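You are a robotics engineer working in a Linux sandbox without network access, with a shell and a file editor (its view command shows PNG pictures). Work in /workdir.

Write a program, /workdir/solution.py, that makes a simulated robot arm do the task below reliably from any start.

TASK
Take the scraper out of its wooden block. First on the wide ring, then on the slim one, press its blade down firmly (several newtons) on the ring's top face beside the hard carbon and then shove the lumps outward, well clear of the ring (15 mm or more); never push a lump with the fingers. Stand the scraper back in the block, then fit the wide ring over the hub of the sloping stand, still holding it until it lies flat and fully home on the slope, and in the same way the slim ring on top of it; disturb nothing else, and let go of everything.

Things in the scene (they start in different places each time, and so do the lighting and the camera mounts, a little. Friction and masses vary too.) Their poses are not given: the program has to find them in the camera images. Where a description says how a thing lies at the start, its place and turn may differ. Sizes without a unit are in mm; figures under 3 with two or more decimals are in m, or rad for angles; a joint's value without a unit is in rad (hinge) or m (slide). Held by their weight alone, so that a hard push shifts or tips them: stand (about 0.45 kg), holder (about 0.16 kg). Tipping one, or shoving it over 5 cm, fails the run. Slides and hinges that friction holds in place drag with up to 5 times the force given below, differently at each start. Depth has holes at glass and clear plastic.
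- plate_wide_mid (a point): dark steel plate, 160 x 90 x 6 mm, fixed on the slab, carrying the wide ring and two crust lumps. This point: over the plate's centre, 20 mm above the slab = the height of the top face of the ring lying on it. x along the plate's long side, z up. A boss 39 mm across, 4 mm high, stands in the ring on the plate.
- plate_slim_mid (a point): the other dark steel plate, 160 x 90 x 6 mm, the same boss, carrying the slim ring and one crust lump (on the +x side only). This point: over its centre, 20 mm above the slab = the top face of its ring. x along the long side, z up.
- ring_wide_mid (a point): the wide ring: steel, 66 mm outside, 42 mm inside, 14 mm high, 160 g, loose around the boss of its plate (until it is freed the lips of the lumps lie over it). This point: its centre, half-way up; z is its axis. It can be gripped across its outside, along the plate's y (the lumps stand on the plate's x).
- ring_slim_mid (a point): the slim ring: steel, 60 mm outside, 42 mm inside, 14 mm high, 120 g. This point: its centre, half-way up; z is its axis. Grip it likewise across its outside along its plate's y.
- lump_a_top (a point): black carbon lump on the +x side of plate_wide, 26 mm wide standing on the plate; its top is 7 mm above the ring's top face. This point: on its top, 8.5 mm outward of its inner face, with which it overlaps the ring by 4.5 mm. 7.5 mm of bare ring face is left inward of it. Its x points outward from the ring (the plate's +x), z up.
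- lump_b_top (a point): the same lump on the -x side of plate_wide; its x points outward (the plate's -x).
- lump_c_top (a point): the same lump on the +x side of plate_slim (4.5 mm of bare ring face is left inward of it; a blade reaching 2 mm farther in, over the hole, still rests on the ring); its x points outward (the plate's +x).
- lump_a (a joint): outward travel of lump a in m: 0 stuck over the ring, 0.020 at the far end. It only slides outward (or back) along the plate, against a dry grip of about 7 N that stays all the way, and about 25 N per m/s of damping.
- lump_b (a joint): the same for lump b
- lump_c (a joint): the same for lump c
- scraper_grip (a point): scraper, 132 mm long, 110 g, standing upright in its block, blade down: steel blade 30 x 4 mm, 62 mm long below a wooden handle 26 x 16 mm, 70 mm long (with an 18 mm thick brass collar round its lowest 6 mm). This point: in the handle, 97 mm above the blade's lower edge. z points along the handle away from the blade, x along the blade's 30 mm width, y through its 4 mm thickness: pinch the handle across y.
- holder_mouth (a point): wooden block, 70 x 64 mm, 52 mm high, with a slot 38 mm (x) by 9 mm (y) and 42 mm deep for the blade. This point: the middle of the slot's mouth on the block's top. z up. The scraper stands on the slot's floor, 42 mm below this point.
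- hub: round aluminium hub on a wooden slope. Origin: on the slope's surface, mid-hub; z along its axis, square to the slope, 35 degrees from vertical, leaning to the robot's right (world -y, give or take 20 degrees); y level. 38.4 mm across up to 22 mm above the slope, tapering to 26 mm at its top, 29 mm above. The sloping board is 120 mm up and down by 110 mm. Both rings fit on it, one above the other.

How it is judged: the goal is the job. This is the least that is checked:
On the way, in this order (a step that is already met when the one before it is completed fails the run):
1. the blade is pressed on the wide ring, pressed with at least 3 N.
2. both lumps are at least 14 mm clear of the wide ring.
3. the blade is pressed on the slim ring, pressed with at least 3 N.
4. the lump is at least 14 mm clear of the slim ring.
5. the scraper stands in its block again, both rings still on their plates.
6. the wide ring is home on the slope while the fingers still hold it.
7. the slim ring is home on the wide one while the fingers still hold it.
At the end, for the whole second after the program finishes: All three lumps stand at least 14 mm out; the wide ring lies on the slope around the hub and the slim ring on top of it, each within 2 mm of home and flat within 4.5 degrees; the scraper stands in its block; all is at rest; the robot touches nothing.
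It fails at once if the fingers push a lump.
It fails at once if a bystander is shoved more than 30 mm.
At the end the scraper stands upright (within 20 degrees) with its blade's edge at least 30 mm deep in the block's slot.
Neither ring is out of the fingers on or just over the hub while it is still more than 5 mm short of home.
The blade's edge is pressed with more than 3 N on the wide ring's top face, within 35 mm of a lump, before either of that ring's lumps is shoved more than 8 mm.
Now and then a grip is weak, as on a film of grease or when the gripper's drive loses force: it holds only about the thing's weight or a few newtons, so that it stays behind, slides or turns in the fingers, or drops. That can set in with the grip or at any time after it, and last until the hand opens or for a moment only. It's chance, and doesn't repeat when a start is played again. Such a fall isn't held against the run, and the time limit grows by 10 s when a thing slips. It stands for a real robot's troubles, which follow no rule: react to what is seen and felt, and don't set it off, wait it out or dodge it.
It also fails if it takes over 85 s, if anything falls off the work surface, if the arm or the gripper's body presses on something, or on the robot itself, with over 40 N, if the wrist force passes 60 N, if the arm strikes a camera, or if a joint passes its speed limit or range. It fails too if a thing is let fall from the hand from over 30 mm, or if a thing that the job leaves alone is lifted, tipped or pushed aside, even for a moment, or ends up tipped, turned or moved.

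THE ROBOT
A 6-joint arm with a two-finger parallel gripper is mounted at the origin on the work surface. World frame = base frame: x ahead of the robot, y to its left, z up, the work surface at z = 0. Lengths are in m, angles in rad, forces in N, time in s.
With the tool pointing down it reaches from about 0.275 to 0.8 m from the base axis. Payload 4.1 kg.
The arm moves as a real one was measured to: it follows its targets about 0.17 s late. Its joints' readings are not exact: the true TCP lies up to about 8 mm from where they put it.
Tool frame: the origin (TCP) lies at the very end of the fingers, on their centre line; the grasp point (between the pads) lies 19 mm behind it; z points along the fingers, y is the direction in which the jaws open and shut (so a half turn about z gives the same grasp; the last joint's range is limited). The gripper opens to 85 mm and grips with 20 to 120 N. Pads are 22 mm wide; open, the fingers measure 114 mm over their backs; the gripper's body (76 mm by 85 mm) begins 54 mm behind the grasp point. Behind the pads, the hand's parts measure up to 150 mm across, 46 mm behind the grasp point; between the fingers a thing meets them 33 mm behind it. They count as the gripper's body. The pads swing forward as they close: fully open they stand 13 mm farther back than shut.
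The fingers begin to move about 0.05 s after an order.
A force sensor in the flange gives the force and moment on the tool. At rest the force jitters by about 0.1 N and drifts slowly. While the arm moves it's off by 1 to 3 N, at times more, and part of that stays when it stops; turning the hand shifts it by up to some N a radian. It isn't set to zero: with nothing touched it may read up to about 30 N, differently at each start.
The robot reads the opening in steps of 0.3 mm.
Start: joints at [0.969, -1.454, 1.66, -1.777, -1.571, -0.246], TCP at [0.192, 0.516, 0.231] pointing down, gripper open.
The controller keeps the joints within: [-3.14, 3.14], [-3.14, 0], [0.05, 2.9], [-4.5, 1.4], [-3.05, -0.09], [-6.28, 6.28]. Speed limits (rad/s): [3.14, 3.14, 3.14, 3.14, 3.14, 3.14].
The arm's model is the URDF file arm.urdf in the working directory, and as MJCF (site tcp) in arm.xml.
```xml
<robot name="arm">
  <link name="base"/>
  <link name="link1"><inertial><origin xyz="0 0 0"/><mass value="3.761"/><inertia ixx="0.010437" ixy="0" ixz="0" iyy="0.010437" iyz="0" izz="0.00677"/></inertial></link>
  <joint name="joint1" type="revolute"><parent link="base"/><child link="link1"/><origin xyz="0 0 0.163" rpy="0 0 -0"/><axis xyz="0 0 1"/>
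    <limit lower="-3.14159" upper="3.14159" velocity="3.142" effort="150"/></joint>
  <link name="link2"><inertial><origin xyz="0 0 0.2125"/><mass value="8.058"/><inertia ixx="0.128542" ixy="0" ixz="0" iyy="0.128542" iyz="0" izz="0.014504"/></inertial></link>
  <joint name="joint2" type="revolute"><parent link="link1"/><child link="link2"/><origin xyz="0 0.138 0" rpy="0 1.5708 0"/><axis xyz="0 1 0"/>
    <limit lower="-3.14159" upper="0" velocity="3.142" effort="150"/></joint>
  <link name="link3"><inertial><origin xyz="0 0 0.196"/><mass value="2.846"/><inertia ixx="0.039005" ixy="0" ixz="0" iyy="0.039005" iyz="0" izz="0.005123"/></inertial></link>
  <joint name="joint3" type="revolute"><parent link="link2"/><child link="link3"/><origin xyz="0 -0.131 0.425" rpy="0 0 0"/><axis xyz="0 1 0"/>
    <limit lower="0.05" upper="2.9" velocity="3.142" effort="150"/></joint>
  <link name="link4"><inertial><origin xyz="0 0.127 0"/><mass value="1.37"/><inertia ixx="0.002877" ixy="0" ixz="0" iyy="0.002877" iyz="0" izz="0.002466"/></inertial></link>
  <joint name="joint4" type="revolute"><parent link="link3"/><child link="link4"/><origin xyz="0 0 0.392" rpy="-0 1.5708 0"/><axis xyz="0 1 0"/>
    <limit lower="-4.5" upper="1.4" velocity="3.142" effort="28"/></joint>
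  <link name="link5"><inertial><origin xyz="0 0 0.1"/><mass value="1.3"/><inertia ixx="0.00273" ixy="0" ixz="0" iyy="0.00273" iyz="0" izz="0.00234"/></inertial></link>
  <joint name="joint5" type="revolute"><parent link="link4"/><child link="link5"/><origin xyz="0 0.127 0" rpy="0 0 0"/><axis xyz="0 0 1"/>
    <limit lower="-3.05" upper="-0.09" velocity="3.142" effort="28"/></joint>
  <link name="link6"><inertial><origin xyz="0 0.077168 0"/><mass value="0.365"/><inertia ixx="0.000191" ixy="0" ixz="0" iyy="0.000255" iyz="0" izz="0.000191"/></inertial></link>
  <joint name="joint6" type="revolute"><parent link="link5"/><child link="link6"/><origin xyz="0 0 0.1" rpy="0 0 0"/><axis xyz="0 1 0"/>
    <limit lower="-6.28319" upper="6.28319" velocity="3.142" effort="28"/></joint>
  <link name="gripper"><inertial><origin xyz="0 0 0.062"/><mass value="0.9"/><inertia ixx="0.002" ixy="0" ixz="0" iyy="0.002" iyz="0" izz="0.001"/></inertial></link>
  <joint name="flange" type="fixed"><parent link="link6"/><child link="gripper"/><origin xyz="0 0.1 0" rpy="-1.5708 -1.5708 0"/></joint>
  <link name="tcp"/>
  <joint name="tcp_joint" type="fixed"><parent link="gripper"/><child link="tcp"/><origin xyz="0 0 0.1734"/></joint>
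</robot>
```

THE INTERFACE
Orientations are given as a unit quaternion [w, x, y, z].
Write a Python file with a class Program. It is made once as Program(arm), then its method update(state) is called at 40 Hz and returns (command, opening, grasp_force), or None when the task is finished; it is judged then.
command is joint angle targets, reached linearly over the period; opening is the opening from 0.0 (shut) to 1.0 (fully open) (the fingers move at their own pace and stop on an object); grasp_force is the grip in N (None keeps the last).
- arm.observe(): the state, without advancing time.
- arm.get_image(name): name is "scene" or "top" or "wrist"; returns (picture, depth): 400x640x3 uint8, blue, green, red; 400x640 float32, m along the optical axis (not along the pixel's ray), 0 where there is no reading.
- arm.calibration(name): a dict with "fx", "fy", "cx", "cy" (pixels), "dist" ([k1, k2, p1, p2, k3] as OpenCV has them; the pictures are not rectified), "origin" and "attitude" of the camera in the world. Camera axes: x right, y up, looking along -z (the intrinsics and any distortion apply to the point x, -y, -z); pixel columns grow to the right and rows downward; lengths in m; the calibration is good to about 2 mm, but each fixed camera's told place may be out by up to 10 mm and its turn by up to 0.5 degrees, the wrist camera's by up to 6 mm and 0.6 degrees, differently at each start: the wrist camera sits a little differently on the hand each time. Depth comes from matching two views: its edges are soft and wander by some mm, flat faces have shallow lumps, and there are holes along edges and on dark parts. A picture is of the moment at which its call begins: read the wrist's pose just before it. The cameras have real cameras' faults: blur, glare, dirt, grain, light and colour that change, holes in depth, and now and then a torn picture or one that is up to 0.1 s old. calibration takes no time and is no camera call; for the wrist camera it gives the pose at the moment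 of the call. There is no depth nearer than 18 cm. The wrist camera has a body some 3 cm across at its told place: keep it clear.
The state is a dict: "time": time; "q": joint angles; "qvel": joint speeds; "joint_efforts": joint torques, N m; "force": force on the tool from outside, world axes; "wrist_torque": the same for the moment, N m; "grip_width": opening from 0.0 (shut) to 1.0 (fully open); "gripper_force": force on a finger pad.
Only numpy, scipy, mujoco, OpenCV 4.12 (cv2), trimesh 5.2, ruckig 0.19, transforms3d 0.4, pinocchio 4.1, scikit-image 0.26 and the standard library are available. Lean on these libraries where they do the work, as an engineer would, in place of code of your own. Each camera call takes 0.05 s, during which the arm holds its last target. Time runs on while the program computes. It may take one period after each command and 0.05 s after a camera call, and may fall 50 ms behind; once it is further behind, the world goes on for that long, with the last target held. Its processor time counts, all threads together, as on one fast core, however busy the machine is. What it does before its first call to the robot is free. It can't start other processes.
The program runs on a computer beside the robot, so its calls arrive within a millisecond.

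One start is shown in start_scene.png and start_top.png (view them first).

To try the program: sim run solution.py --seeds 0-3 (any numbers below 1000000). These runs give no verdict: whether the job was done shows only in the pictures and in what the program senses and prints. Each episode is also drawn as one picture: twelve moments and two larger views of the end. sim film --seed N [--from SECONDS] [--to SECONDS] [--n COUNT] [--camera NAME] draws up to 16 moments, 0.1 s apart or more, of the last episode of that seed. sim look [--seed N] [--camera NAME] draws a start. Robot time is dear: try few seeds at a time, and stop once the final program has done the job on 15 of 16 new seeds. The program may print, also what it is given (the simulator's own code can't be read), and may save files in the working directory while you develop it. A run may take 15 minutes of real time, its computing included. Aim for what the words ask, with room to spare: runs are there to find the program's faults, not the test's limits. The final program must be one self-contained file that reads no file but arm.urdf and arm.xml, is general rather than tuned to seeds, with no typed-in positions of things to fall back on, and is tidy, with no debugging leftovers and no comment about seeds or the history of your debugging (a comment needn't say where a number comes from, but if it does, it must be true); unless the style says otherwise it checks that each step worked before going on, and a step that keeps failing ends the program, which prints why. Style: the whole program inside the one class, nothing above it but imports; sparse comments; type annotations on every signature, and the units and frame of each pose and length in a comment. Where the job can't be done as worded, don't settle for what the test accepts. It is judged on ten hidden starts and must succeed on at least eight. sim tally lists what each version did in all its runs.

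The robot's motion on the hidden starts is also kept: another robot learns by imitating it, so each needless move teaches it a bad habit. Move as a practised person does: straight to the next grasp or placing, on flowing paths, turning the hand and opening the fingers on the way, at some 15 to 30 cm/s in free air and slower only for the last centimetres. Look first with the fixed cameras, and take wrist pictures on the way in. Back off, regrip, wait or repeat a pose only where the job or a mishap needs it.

```bash
cd /workdir; ls -la; cat arm.xml; sim --help; nproc; python3 --version
```

View /workdir/start_scene.png

View /workdir/start_top.png

```text
total 804
drwxr-xr-x  3 agent agent   4096 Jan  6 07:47 .
drwxr-xr-x 23 root  root    4096 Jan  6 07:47 ..
-rw-r--r--  1 agent agent   2853 Jan  1  1970 arm.urdf
-rw-r--r--  1 agent agent   1908 Jan  1  1970 arm.xml
drwxr-xr-x  2 agent agent   4096 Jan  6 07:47 pics
-rw-r--r--  1 agent agent 309263 Jan  1  1970 start_scene.png
-rw-r--r--  1 agent agent 488354 Jan  1  1970 start_top.png
<mujoco model="arm">
  <compiler angle="radian" eulerseq="XYZ"/>
  <worldbody>
    <body name="link1" pos="0 0 0.163" euler="0 0 -0">
      <joint name="joint1" axis="0 0 1" range="-3.14159 3.14159" armature="2.92"/>
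      <inertial pos="0 0 0" mass="3.761" fullinertia="0.010437 0.010437 0.00677 0 0 0"/>
      <body name="link2" pos="0 0.138 0" euler="0 1.5708 0">
        <joint name="joint2" axis="0 1 0" range="-3.14159 0" armature="2.92"/>
        <inertial pos="0 0 0.2125" mass="8.058" fullinertia="0.128542 0.128542 0.014504 0 0 0"/>
        <body name="link3" pos="0 -0.131 0.425" euler="0 0 0">
          <joint name="joint3" axis="0 1 0" range="0.05 2.9" armature="2.59"/>
          <inertial pos="0 0 0.196" mass="2.846" fullinertia="0.039005 0.039005 0.005123 0 0 0"/>
          <body name="link4" pos="0 0 0.392" euler="-0 1.5708 0">
            <joint name="joint4" axis="0 1 0" range="-4.5 1.4" armature="0.302"/>
            <inertial pos="0 0.127 0" mass="1.37" fullinertia="0.002877 0.002877 0.002466 0 0 0"/>
            <body name="link5" pos="0 0.127 0" euler="0 0 0">
              <joint name="joint5" axis="0 0 1" range="-3.05 -0.09" armature="0.297"/>
              <inertial pos="0 0 0.1" mass="1.3" fullinertia="0.00273 0.00273 0.00234 0 0 0"/>
              <body name="link6" pos="0 0 0.1" euler="0 0 0">
                <joint name="joint6" axis="0 1 0" range="-6.28319 6.28319" armature="0.292"/>
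                <inertial pos="0 0.077168 0" mass="0.365" fullinertia="0.000191 0.000255 0.000191 0 0 0"/>
                <body name="gripper" pos="0 0.1 0" euler="-1.5708 -1.5708 0">
                  <inertial pos="0 0 0.062" mass="0.9" diaginertia="0.002 0.002 0.001"/>
                  <site name="tcp" pos="0 0 0.1734"/>
                </body>
              </body>
            </body>
          </body>
        </body>
      </body>
    </body>
  </worldbody>
</mujoco>usage: sim [-h] {run,look,film,tally} ...

positional arguments:
  {run,look,film,tally}

options:
  -h, --help            show this help message and exit
4
Python 3.13.15
```

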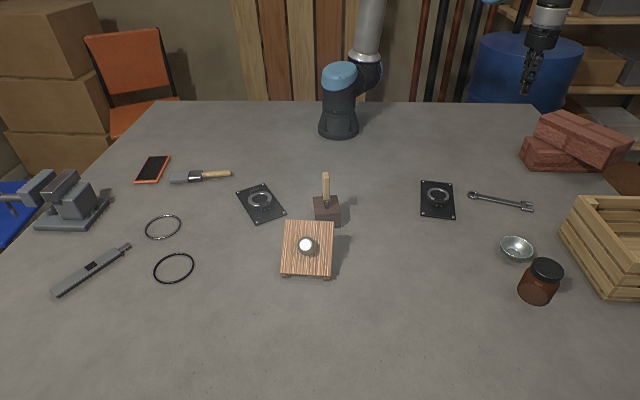

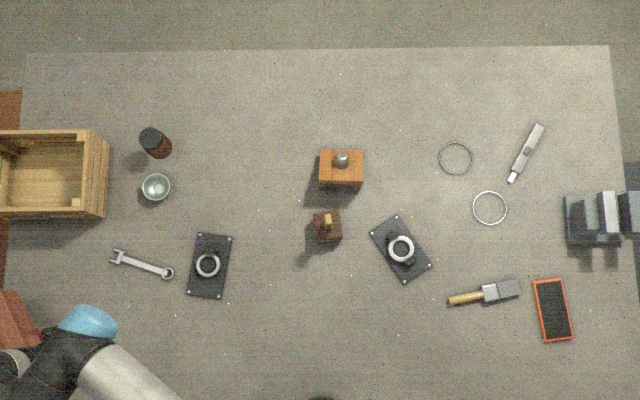

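```bash
cd /workdir; for c in run look film tally; do sim $c --help; done; ls pics; sim tally; for s in 1 2 3; do sim look --seed $s; done
```

```text
usage: sim run [-h] [--seeds SEEDS] [--film] program

positional arguments:
  program

options:
  -h, --help     show this help message and exit
  --seeds SEEDS
  --film
usage: sim look [-h] [--seed SEED] [--camera CAMERA]

options:
  -h, --help       show this help message and exit
  --seed SEED
  --camera CAMERA
usage: sim film [-h] [--seed SEED] [--from START] [--to STOP] [--n N]
                [--camera CAMERA]

options:
  -h, --help       show this help message and exit
  --seed SEED
  --from START
  --to STOP
  --n N
  --camera CAMERA
usage: sim tally [-h] [program]

positional arguments:
  program

options:
  -h, --help  show this help message and exit
no runs yet
picture: /workdir/pics/look_1.png
picture: /workdir/pics/look_2.png
picture: /workdir/pics/look_3.png
```

View /workdir/pics/look_1.png

View /workdir/pics/look_2.png

View /workdir/pics/look_3.png

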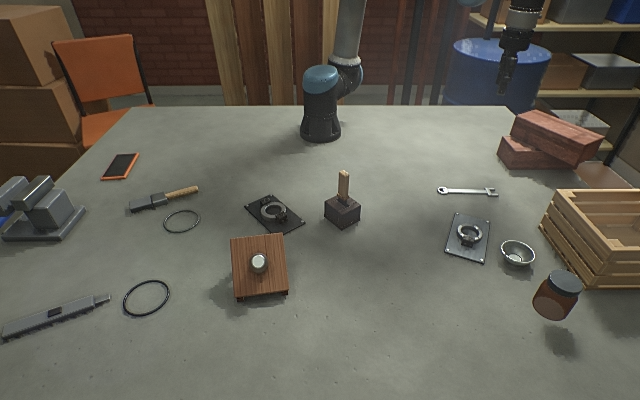

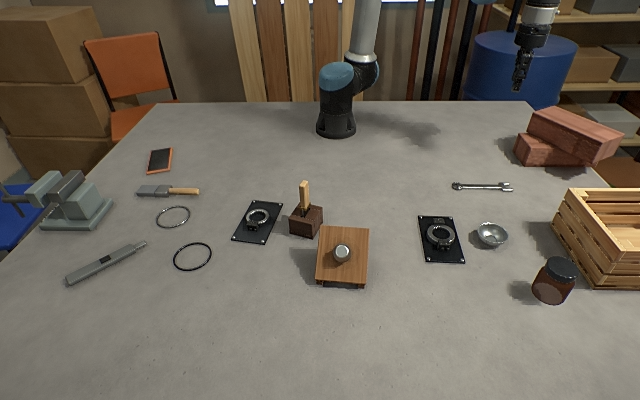

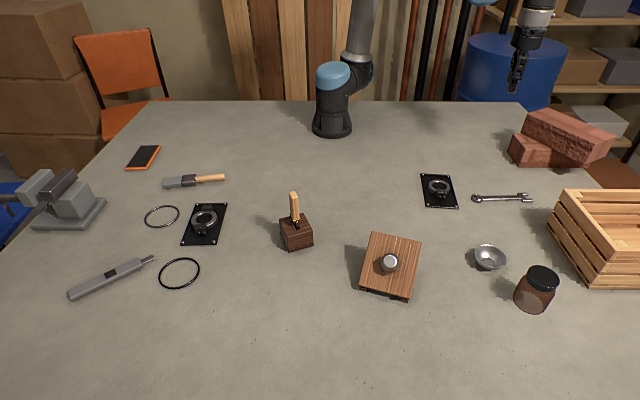

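```bash
cd /workdir; mkdir -p dev data; cat > dev/cap.py <<'E'
import numpy as np, pickle, time, os
class Program:
    def __init__(self, arm):
        self.arm=arm
    def update(self, s):
        d={'state':s}
        for c in ['top','scene','wrist']:
            d[c]=[(self.arm.calibration(c),)+tuple(self.arm.get_image(c)) for _ in range(3)]
            print(c,d[c][0][0])
        print(s)
        n=len([f for f in os.listdir('/workdir/data') if f.startswith('cap')])
        pickle.dump(d,open('/workdir/data/cap_%d_%d.pkl'%(n,int(time.time()*1000)%100000),'wb'))
        return None
E
time sim run dev/cap.py --seeds 0-1; ls data pics
```

```text
seed 0: ran (1.75 s)
  peaks (forces smoothed over 0.04 s; joint_speed as a share of its limit): {'wrist_N': 0.02, 'joint_speed': 0.0}
  printed:
    top {'fx': 507.1111111111111, 'fy': 507.1111111111111, 'cx': 324.72222222222223, 'cy': 212.83333333333334, 'dist': array([-0.0007,  0.    ,  0.    ,  0.    ,  0.    ]), 'origin': array([ 0.31518278, -0.01713176,  1.29399383]), 'attitude': array([-0.7009303 , -0.06019371,  0.06165555,  0.70800566])}
    scene {'fx': 360.09444444444443, 'fy': 359.6388888888889, 'cx': 323.3777777777778, 'cy': 199.73888888888888, 'dist': array([-0.0562 ,  0.06441,  0.0006 ,  0.00081, -0.02084]), 'origin': array([1.18727684, 0.00735617, 0.64170871]), 'attitude': array([0.62869963, 0.30248285, 0.30481208, 0.648329  ])}
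    wrist {'fx': 360.05, 'fy': 359.5916666666667, 'cx': 321.075, 'cy': 202.14166666666665, 'dist': array([-0.05527,  0.06271, -0.00089,  0.00088, -0.02046]), 'origin': array([0.20112808, 0.6035122 , 0.37329223]), 'attitude': array([ 0.97062126, -0.16301551,  0.02945649, -0.17450681])}
    {'time': 0.0, 'q': array([ 0.968892, -1.4535  ,  1.660008, -1.777296, -1.5708  , -0.24612 ]), 'qvel': array([ 0.00077676, -0.00066135, -0.00278072,  0.00012854, -0.00222938,
            0.00016738]), 'joint_efforts': array([ 7.54416397e-03, -2.81200970e+01, -2.26140499e+01, -2.50604387e+00,
           -4.12862145e-03,  3.63807834e-03]), 'force': array([  6.01079852,  11.40806561, -19.09927943]), 'wrist_torque': array([ 0.28587995, -0.35684292, -0.12262033]), 'gripper_force': 0.0, 'grip_width': 1.0010772833723653}
seed 1: ran (1.75 s)
  peaks (forces smoothed over 0.04 s; joint_speed as a share of its limit): {'wrist_N': 0.02, 'joint_speed': 0.0}
  printed:
    top {'fx': 507.1111111111111, 'fy': 507.1111111111111, 'cx': 324.72222222222223, 'cy': 212.83333333333334, 'dist': array([-0.0007,  0.    ,  0.    ,  0.    ,  0.    ]), 'origin': array([ 0.29272965, -0.00504927,  1.31187725]), 'attitude': array([-0.69700284, -0.06575338,  0.06187563,  0.71136133])}
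    scene {'fx': 360.09444444444443, 'fy': 359.6388888888889, 'cx': 323.3777777777778, 'cy': 199.73888888888888, 'dist': array([-0.0562 ,  0.06441,  0.0006 ,  0.00081, -0.02084]), 'origin': array([ 1.19180072, -0.0128892 ,  0.59950329]), 'attitude': array([0.63769453, 0.31806261, 0.30698909, 0.63082451])}
    wrist {'fx': 360.05, 'fy': 359.5916666666667, 'cx': 321.075, 'cy': 202.14166666666665, 'dist': array([-0.05527,  0.06271, -0.00089,  0.00088, -0.02046]), 'origin': array([0.20112529, 0.60351315, 0.37328754]), 'attitude': array([ 0.97062126, -0.16301551,  0.02945649, -0.17450681])}
    {'time': 0.0, 'q': array([ 0.968904, -1.4535  ,  1.659996, -1.777308, -1.5708  , -0.246096]), 'qvel': array([-0.00045382,  0.00020612, -0.00251826,  0.0007951 ,  0.00119493,
            0.00172008]), 'joint_efforts': array([ 9.51521363e-03, -2.81320160e+01, -2.26095513e+01, -2.50469404e+00,
            5.91540893e-03,  8.46661093e-03]), 'force': array([  1.65887588, -10.97880323,  -4.92779089]), 'wrist_torque': array([-0.11807157,  0.04454857, -0.13101557]), 'gripper_force': 0.0, 'grip_width': 1.0010772833723653}
2 run
data:
cap_0_61045.pkl
cap_1_61672.pkl

pics:
look_1.png
look_2.png
look_3.png

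real	0m7.185s
user	0m0.021s
sys	0m0.017s
```

```bash
cd /workdir; cat > dev/common.py <<'E'
import numpy as np, cv2, pickle, mujoco
from scipy.spatial.transform import Rotation as Rot
m=mujoco.MjModel.from_xml_path('/workdir/arm.xml'); dd=mujoco.MjData(m)
def fk(q):
    dd.qpos[:]=q; mujoco.mj_kinematics(m,dd); return dd.site_xpos[0].copy(), dd.site_xmat[0].reshape(3,3).copy()
def camR(c): return Rot.from_quat(c['attitude'],scalar_first=True).as_matrix()@np.diag([1,-1,-1])
def K(c): return np.array([[c['fx'],0,c['cx']],[0,c['fy'],c['cy']],[0,0,1]])
def rays(c):
    u,v=np.meshgrid(np.arange(640),np.arange(400))
    p=cv2.undistortPoints(np.stack([u,v],-1).reshape(-1,1,2).astype(np.float64),K(c),np.array(c['dist'])).reshape(400,640,2)
    return np.dstack([p,np.ones((400,640))])
def cloud(c,d): return (rays(c)*d[...,None])@camR(c).T+c['origin']
def hcol(z,lo,hi,valid):
    im=cv2.applyColorMap(np.clip((z-lo)/(hi-lo)*255,0,255).astype(np.uint8),cv2.COLORMAP_TURBO); im[~valid]=0; return im
def proj(c,P):
    X=(np.asarray(P,float).reshape(-1,3)-c['origin'])@camR(c)
    return cv2.projectPoints(X,np.zeros(3),np.zeros(3),K(c),np.array(c['dist']))[0].reshape(-1,2)
E
cat > dev/v1.py <<'E'
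from common import *
import glob
d=pickle.load(open(sorted(glob.glob('/workdir/data/cap_0*'))[0],'rb'))
rows=[]
for n in ['top','scene','wrist']:
    c,im,dep=d[n][0]; P=cloud(c,dep)
    rows.append(np.hstack([im,hcol(P[...,2],-0.02,0.12,dep>0)]))
cv2.imwrite('/workdir/pics/v.png',np.vstack(rows))
p,R=fk(d['state']['q']); c=d['wrist'][0][0]
print(p,R, R.T@(c['origin']-p), R.T@camR(c),sep='\n')
c,im,dep=d['top'][0];P=cloud(c,dep)
a=np.vstack([im[120:310,170:450],hcol(P[...,2],-0.02,0.12,dep>0)[120:310,170:450]])
c,im,dep=d['scene'][0];P=cloud(c,dep)
b=np.vstack([im[130:320,200:480],hcol(P[...,2],-0.02,0.12,dep>0)[130:320,200:480]])
cv2.imwrite('/workdir/pics/v2.png',cv2.resize(np.hstack([a,b]),None,fx=3,fy=3,interpolation=cv2.INTER_CUBIC))
E
cd dev; python3 v1.py
```

View /workdir/pics/v.png

View /workdir/pics/v2.png

```text
[0.19156963 0.51554391 0.23130654]
[[ 3.48333485e-01  9.37370675e-01  1.11855100e-05]
 [ 9.37370676e-01 -3.48333485e-01  3.50420994e-06]
 [ 7.18103132e-06  9.26433541e-06 -1.00000000e+00]]
[ 0.08578936 -0.02168413 -0.14198059]
[[-3.23324211e-05 -9.45114213e-01 -3.26740147e-01]
 [ 9.99999955e-01  6.64238525e-05 -2.91089257e-04]
 [ 2.96815933e-04 -3.26740142e-01  9.45114168e-01]]
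```

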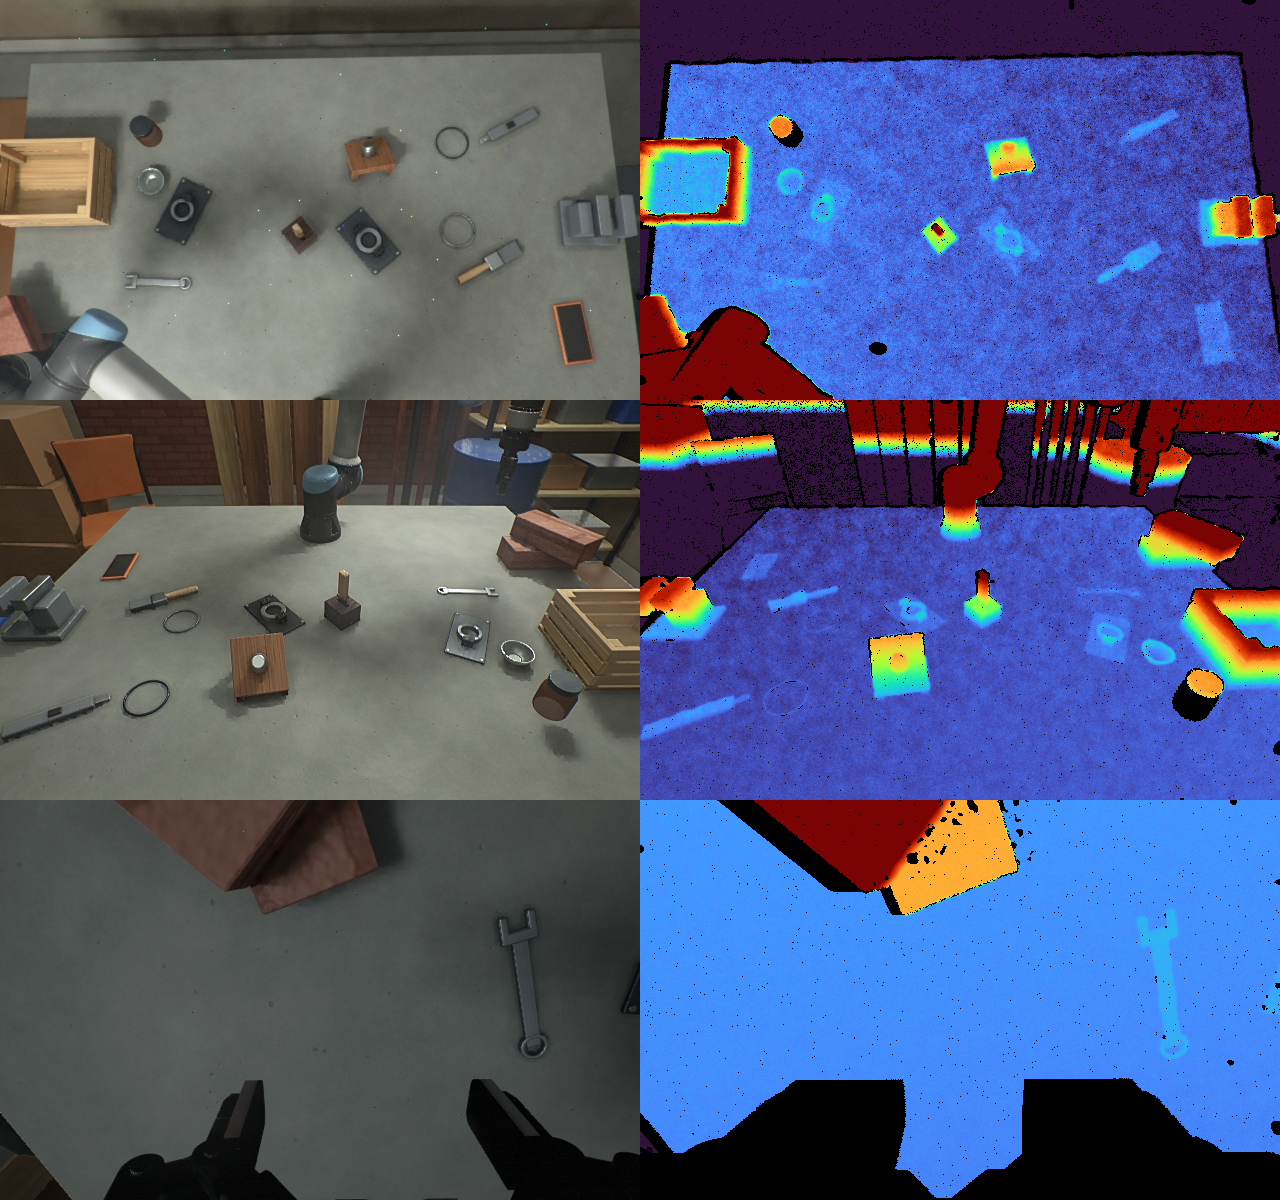

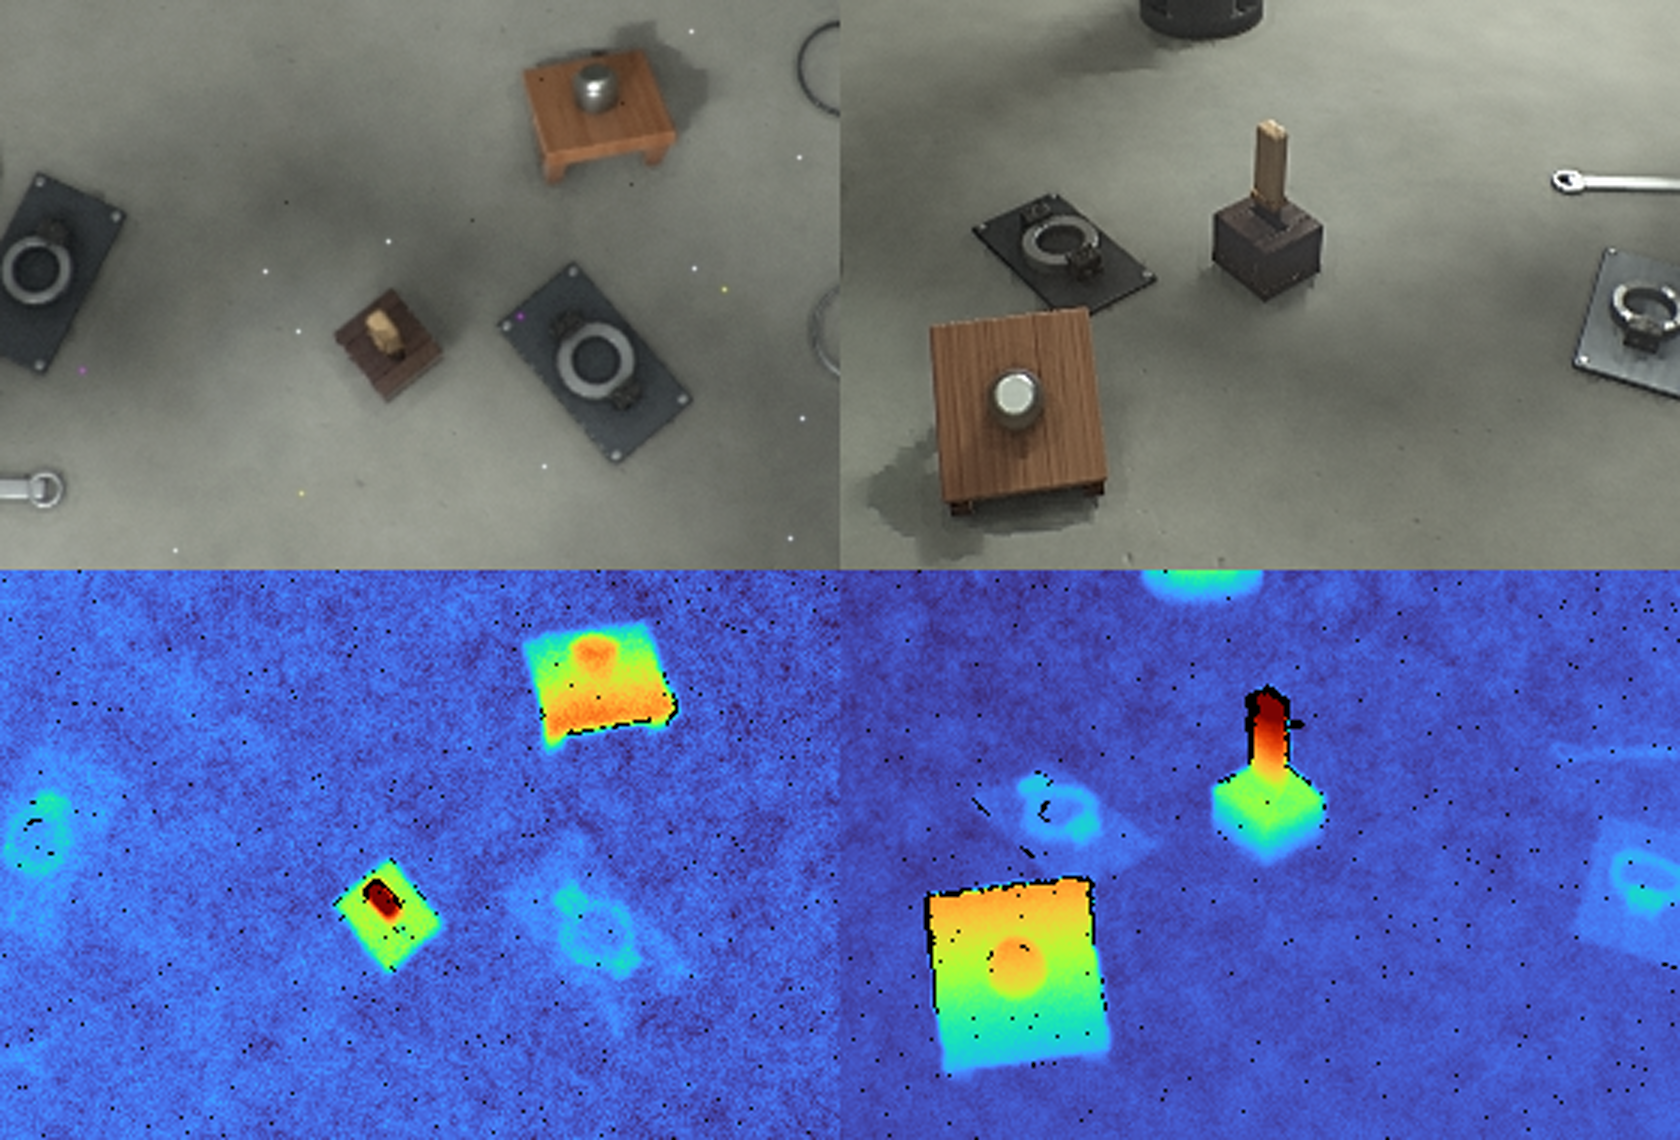

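```bash
cd /workdir; cat > dev/cap.py <<'E'
import numpy as np, pickle
class Program:
    def __init__(self, arm):
        self.arm=arm
    def update(self, s):
        d={'state':s}
        for c in ['top','scene','wrist']:
            d[c]=[(self.arm.calibration(c),)+tuple(self.arm.get_image(c)) for _ in range(2)]
        tag='%05d'%int(abs(d['top'][0][0]['origin'][0])*1e6%1e5)
        print(tag)
        pickle.dump(d,open('/workdir/data/cap_%s.pkl'%tag,'wb'))
        return None
E
sim run dev/cap.py --seeds 2-19 | grep -v peaks | tr '\n' ' '
cat > dev/v3.py <<'E'
from common import *
import glob
fs=sorted(glob.glob('/workdir/data/cap_*'))
t=[];u=[]
for f in fs:
    d=pickle.load(open(f,'rb'))
    t.append(d['top'][0][1][90:330,120:520]); u.append(d['wrist'][0][1][240:400,80:640])
cv2.imwrite('/workdir/pics/v.png',np.vstack([np.hstack(t[i:i+4]) for i in range(0,20,4)]))
cv2.imwrite('/workdir/pics/v2.png',np.vstack([np.hstack(u[i:i+3]) for i in range(0,18,3)]))
E
cd dev; python3 v3.py
```

View /workdir/pics/v.png

View /workdir/pics/v2.png

```text
seed 2: ran (1.6 s)   printed:     07665 seed 3: ran (1.6 s)   printed:     20229 seed 4: ran (1.6 s)   printed:     94606 seed 5: ran (1.6 s)   printed:     04759 seed 6: ran (1.6 s)   printed:     30157 seed 7: ran (1.6 s)   printed:     88520 seed 8: ran (1.6 s)   printed:     26671 seed 9: ran (1.6 s)   printed:     07704 seed 10: ran (1.6 s)   printed:     31916 seed 11: ran (1.6 s)   printed:     99586 seed 12: ran (1.6 s)   printed:     12286 seed 13: ran (1.6 s)   printed:     29035 seed 14: ran (1.6 s)   printed:     25374 seed 15: ran (1.6 s)   printed:     04420 seed 16: ran (1.6 s)   printed:     02782 seed 17: ran (1.6 s)   printed:     30518 seed 18: ran (1.6 s)   printed:     16568 seed 19: ran (1.6 s)   printed:     30370 18 run
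```

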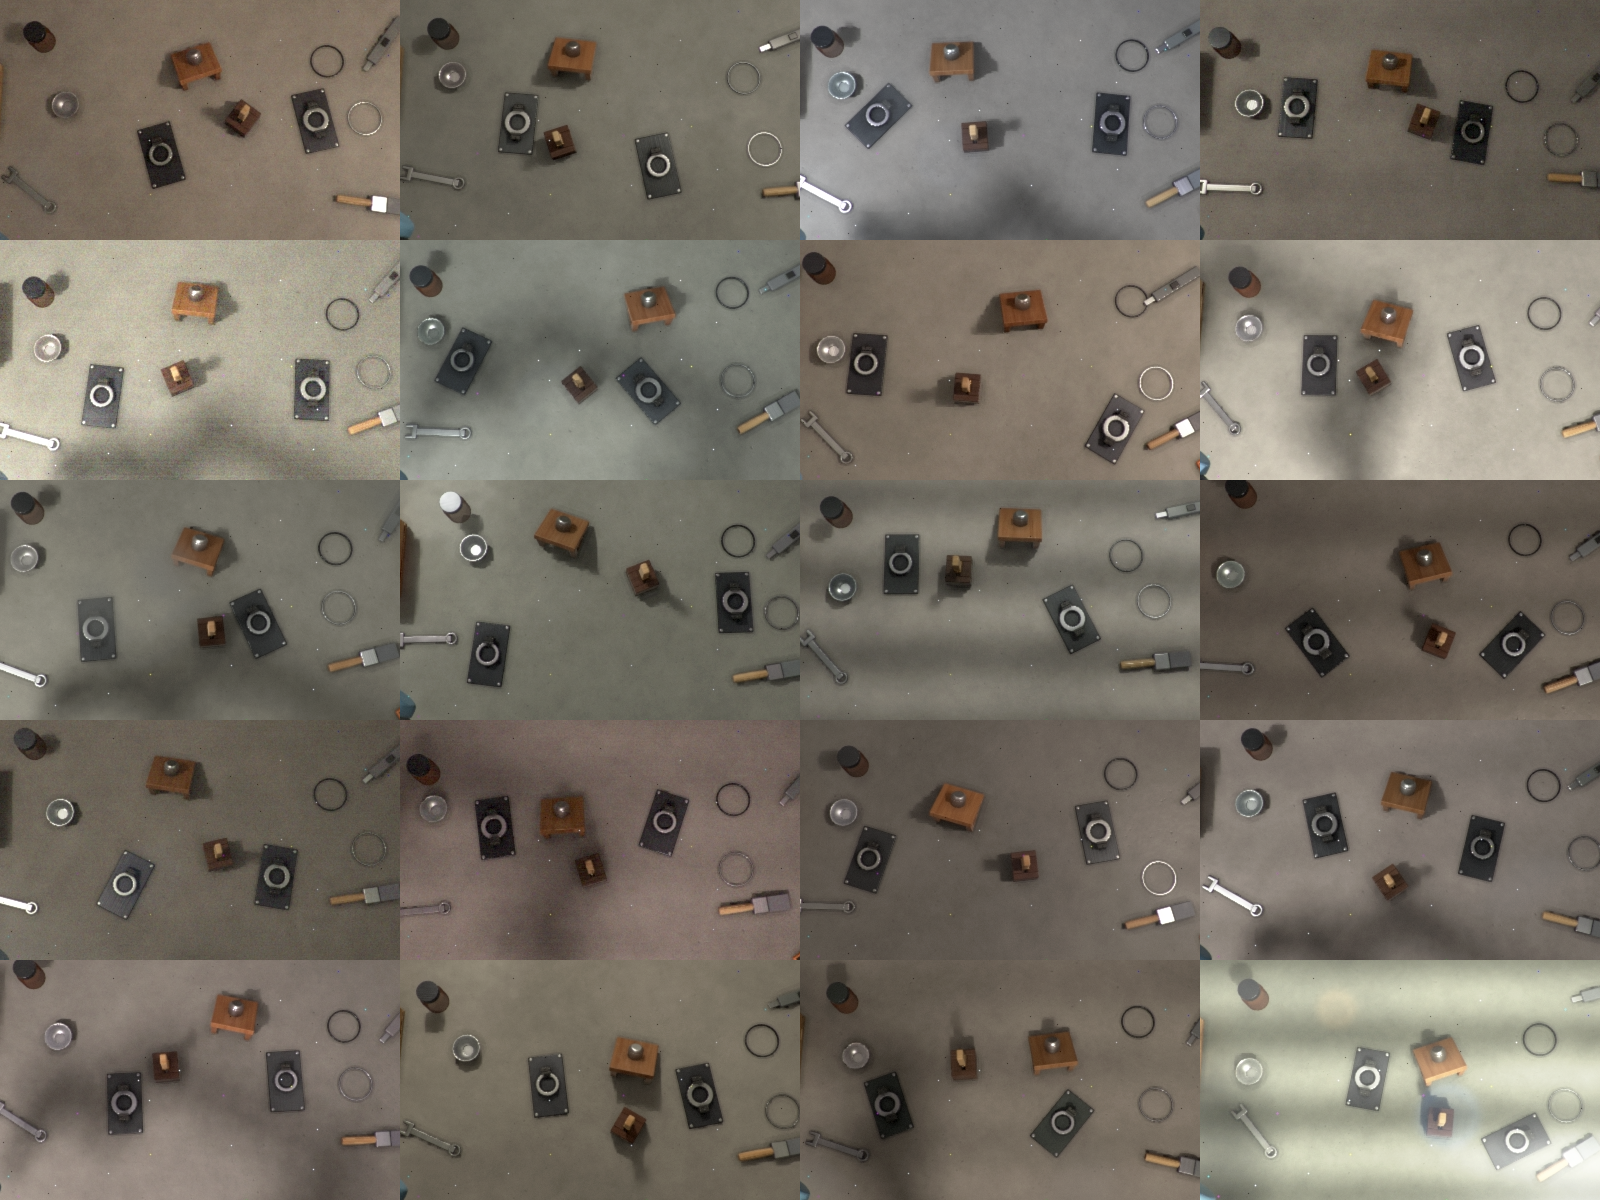

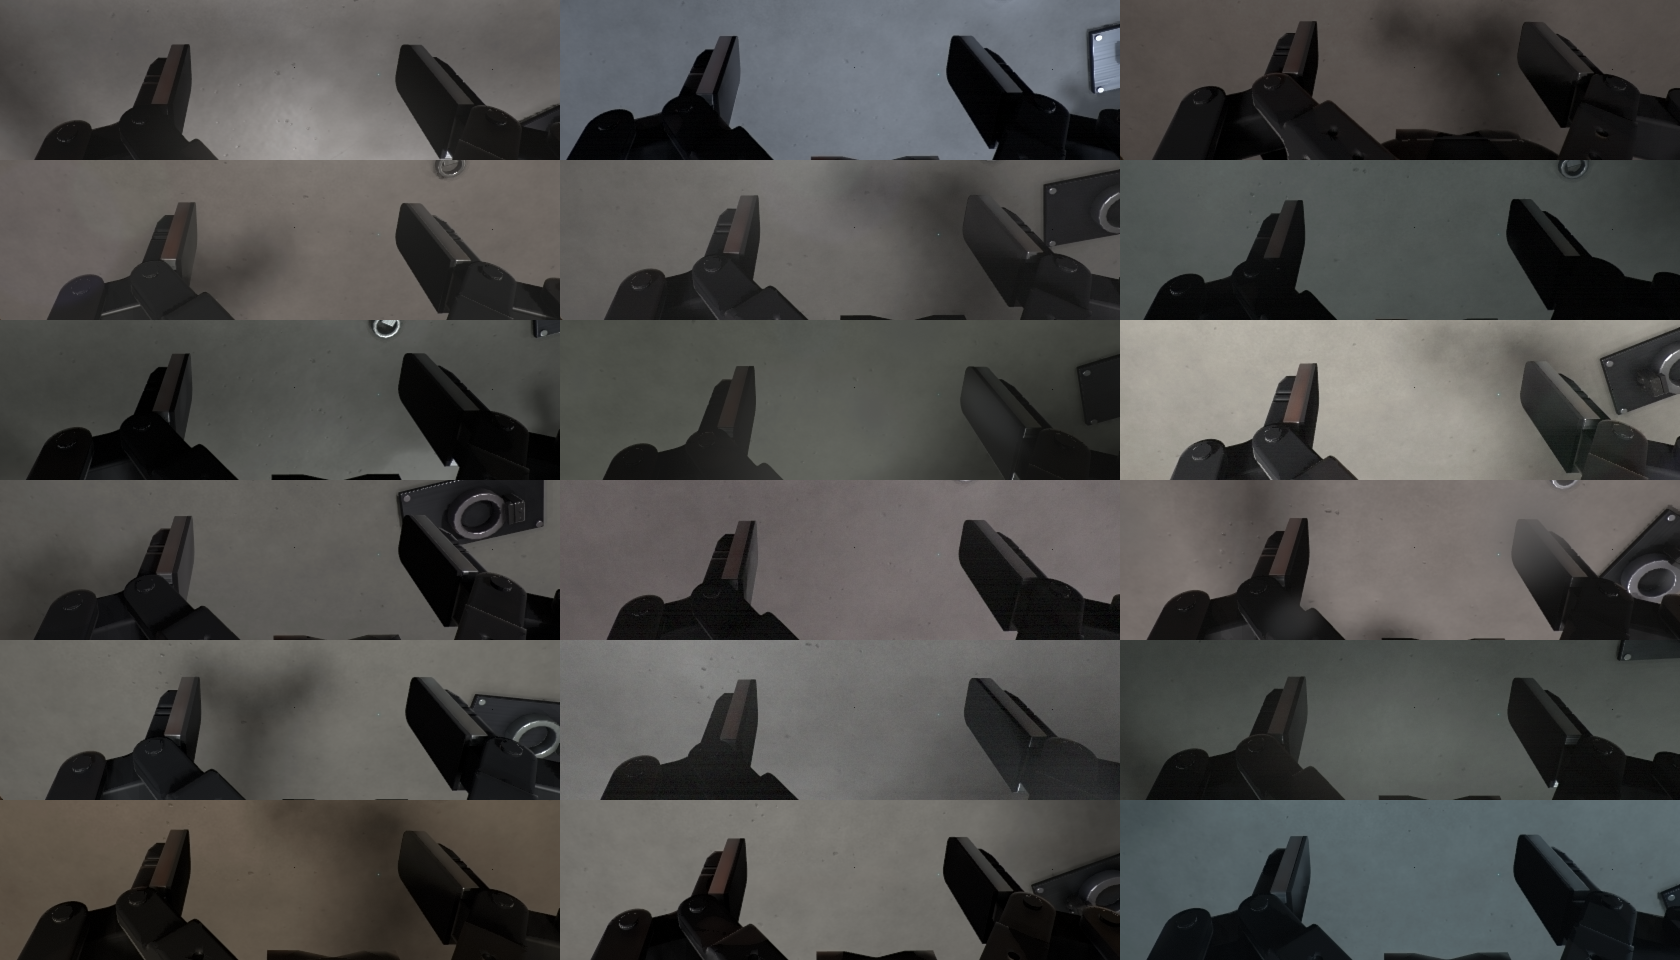

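```bash
cd /workdir/dev; cat > c1.py <<'E'
from common import *
import glob,time
fs=sorted(glob.glob('/workdir/data/cap_*'))
def level(P,valid):
    Q=P[::4,::4][valid[::4,::4]]
    Q=Q[(abs(Q[:,2])<0.03)&(Q[:,0]>0.2)&(Q[:,0]<0.85)&(abs(Q[:,1])<0.5)]
    A=np.c_[Q[:,:2],np.ones(len(Q))]; k=np.ones(len(Q),bool)
    for tol in (0.012,0.007,0.005):
        c=np.linalg.lstsq(A[k],Q[k,2],rcond=None)[0]; k=abs(A@c-Q[:,2])<tol
    return c,np.std((A@c-Q[:,2])[k])
def hmap(P,lo,n,cell):
    ij=np.round((P[:,:2]-lo)/cell).astype(int); k=(ij>=0).all(1)&(ij<n).all(1)
    idx=ij[k,0]*n[1]+ij[k,1]
    s=np.bincount(idx,P[k,2],n[0]*n[1]).reshape(n); w=np.bincount(idx,None,n[0]*n[1]).reshape(n).astype(float)
    s=cv2.GaussianBlur(s,(0,0),0.7);w=cv2.GaussianBlur(w,(0,0),0.7)
    return s/np.maximum(w,1e-6),w>0.05
out=[]
for f in fs[:8]:
    d=pickle.load(open(f,'rb')); row=[]
    for n in ['top','scene']:
        c,im,dep=d[n][0]; P=cloud(c,dep); co,sd=level(P,dep>0)
        d2=d[n][1][2]; k=(dep>0)&(d2>0)&(abs(P[...,2])<0.03)
        print(n,co.round(4),sd.round(4),np.std((dep-d2)[k].clip(-.02,.02)).round(4))
        P[...,2]-=P[...,:2]@co[:2]+co[2]
        h,v=hmap(P[dep>0],np.array([0.3,-0.45]),(170,300),0.003)
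        row.append(hcol(h,-0.01,0.1,v)[::-1,::-1])
    out.append(np.hstack(row))
    c,im,dep=d['wrist'][0]; P=cloud(c,dep);Q=P[(dep>0)&(abs(P[...,2])<0.02)]
    A=np.c_[Q[:,:2]-c['origin'][:2],np.ones(len(Q))];k=np.ones(len(Q),bool)
    for tol in (0.005,0.003,0.002):
        co=np.linalg.lstsq(A[k],Q[k,2],rcond=None)[0]; k=abs(A@co-Q[:,2])<tol
    print('   wrist',co.round(4),np.std((A@co-Q[:,2])[k]).round(5))
cv2.imwrite('/workdir/pics/v.png',cv2.resize(np.vstack([np.hstack(out[i:i+2]) for i in range(0,8,2)]),None,fx=1.5,fy=1.5))
E
python3 c1.py
```

View /workdir/pics/v.png

```text
top [ 0.0013 -0.006  -0.001 ] 0.0025 0.0047
scene [-0.0003  0.0051 -0.0087] 0.0017 0.004
   wrist [0.0069 0.0067 0.0098] 0.00076
top [-0.0042  0.0039  0.0033] 0.0025 0.0047
scene [ 0.0012  0.0063 -0.0067] 0.0016 0.004
   wrist [-0.002   0.0031  0.0104] 0.00076
top [-0.0006  0.0008 -0.0025] 0.0025 0.0046
scene [-0.004  -0.0032  0.0043] 0.0017 0.004
   wrist [0.0061 0.0104 0.004 ] 0.00077
top [0.0041 0.0013 0.0035] 0.0025 0.0047
scene [-0.0001  0.0086 -0.0049] 0.0017 0.004
   wrist [0.0096 0.0089 0.0042] 0.00077
top [ 0.001  -0.001  -0.0047] 0.0025 0.0047
scene [ 0.0023  0.0068 -0.0037] 0.0016 0.004
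   wrist [0.0088 0.0156 0.0081] 0.00077
top [-0.0023  0.0085 -0.0028] 0.0025 0.0047
scene [ 0.0008  0.0047 -0.008 ] 0.0016 0.0039
   wrist [0.0016 0.009  0.0065] 0.00077
top [ 0.004   0.0048 -0.0035] 0.0025 0.0046
scene [ 0.0061 -0.0039 -0.0092] 0.0017 0.004
   wrist [0.0001 0.0108 0.0083] 0.00077
top [ 0.0007  0.0055 -0.0076] 0.0025 0.0047
scene [ 0.0035  0.004  -0.0098] 0.0016 0.0039
   wrist [0.0054 0.0102 0.0098] 0.00077
```

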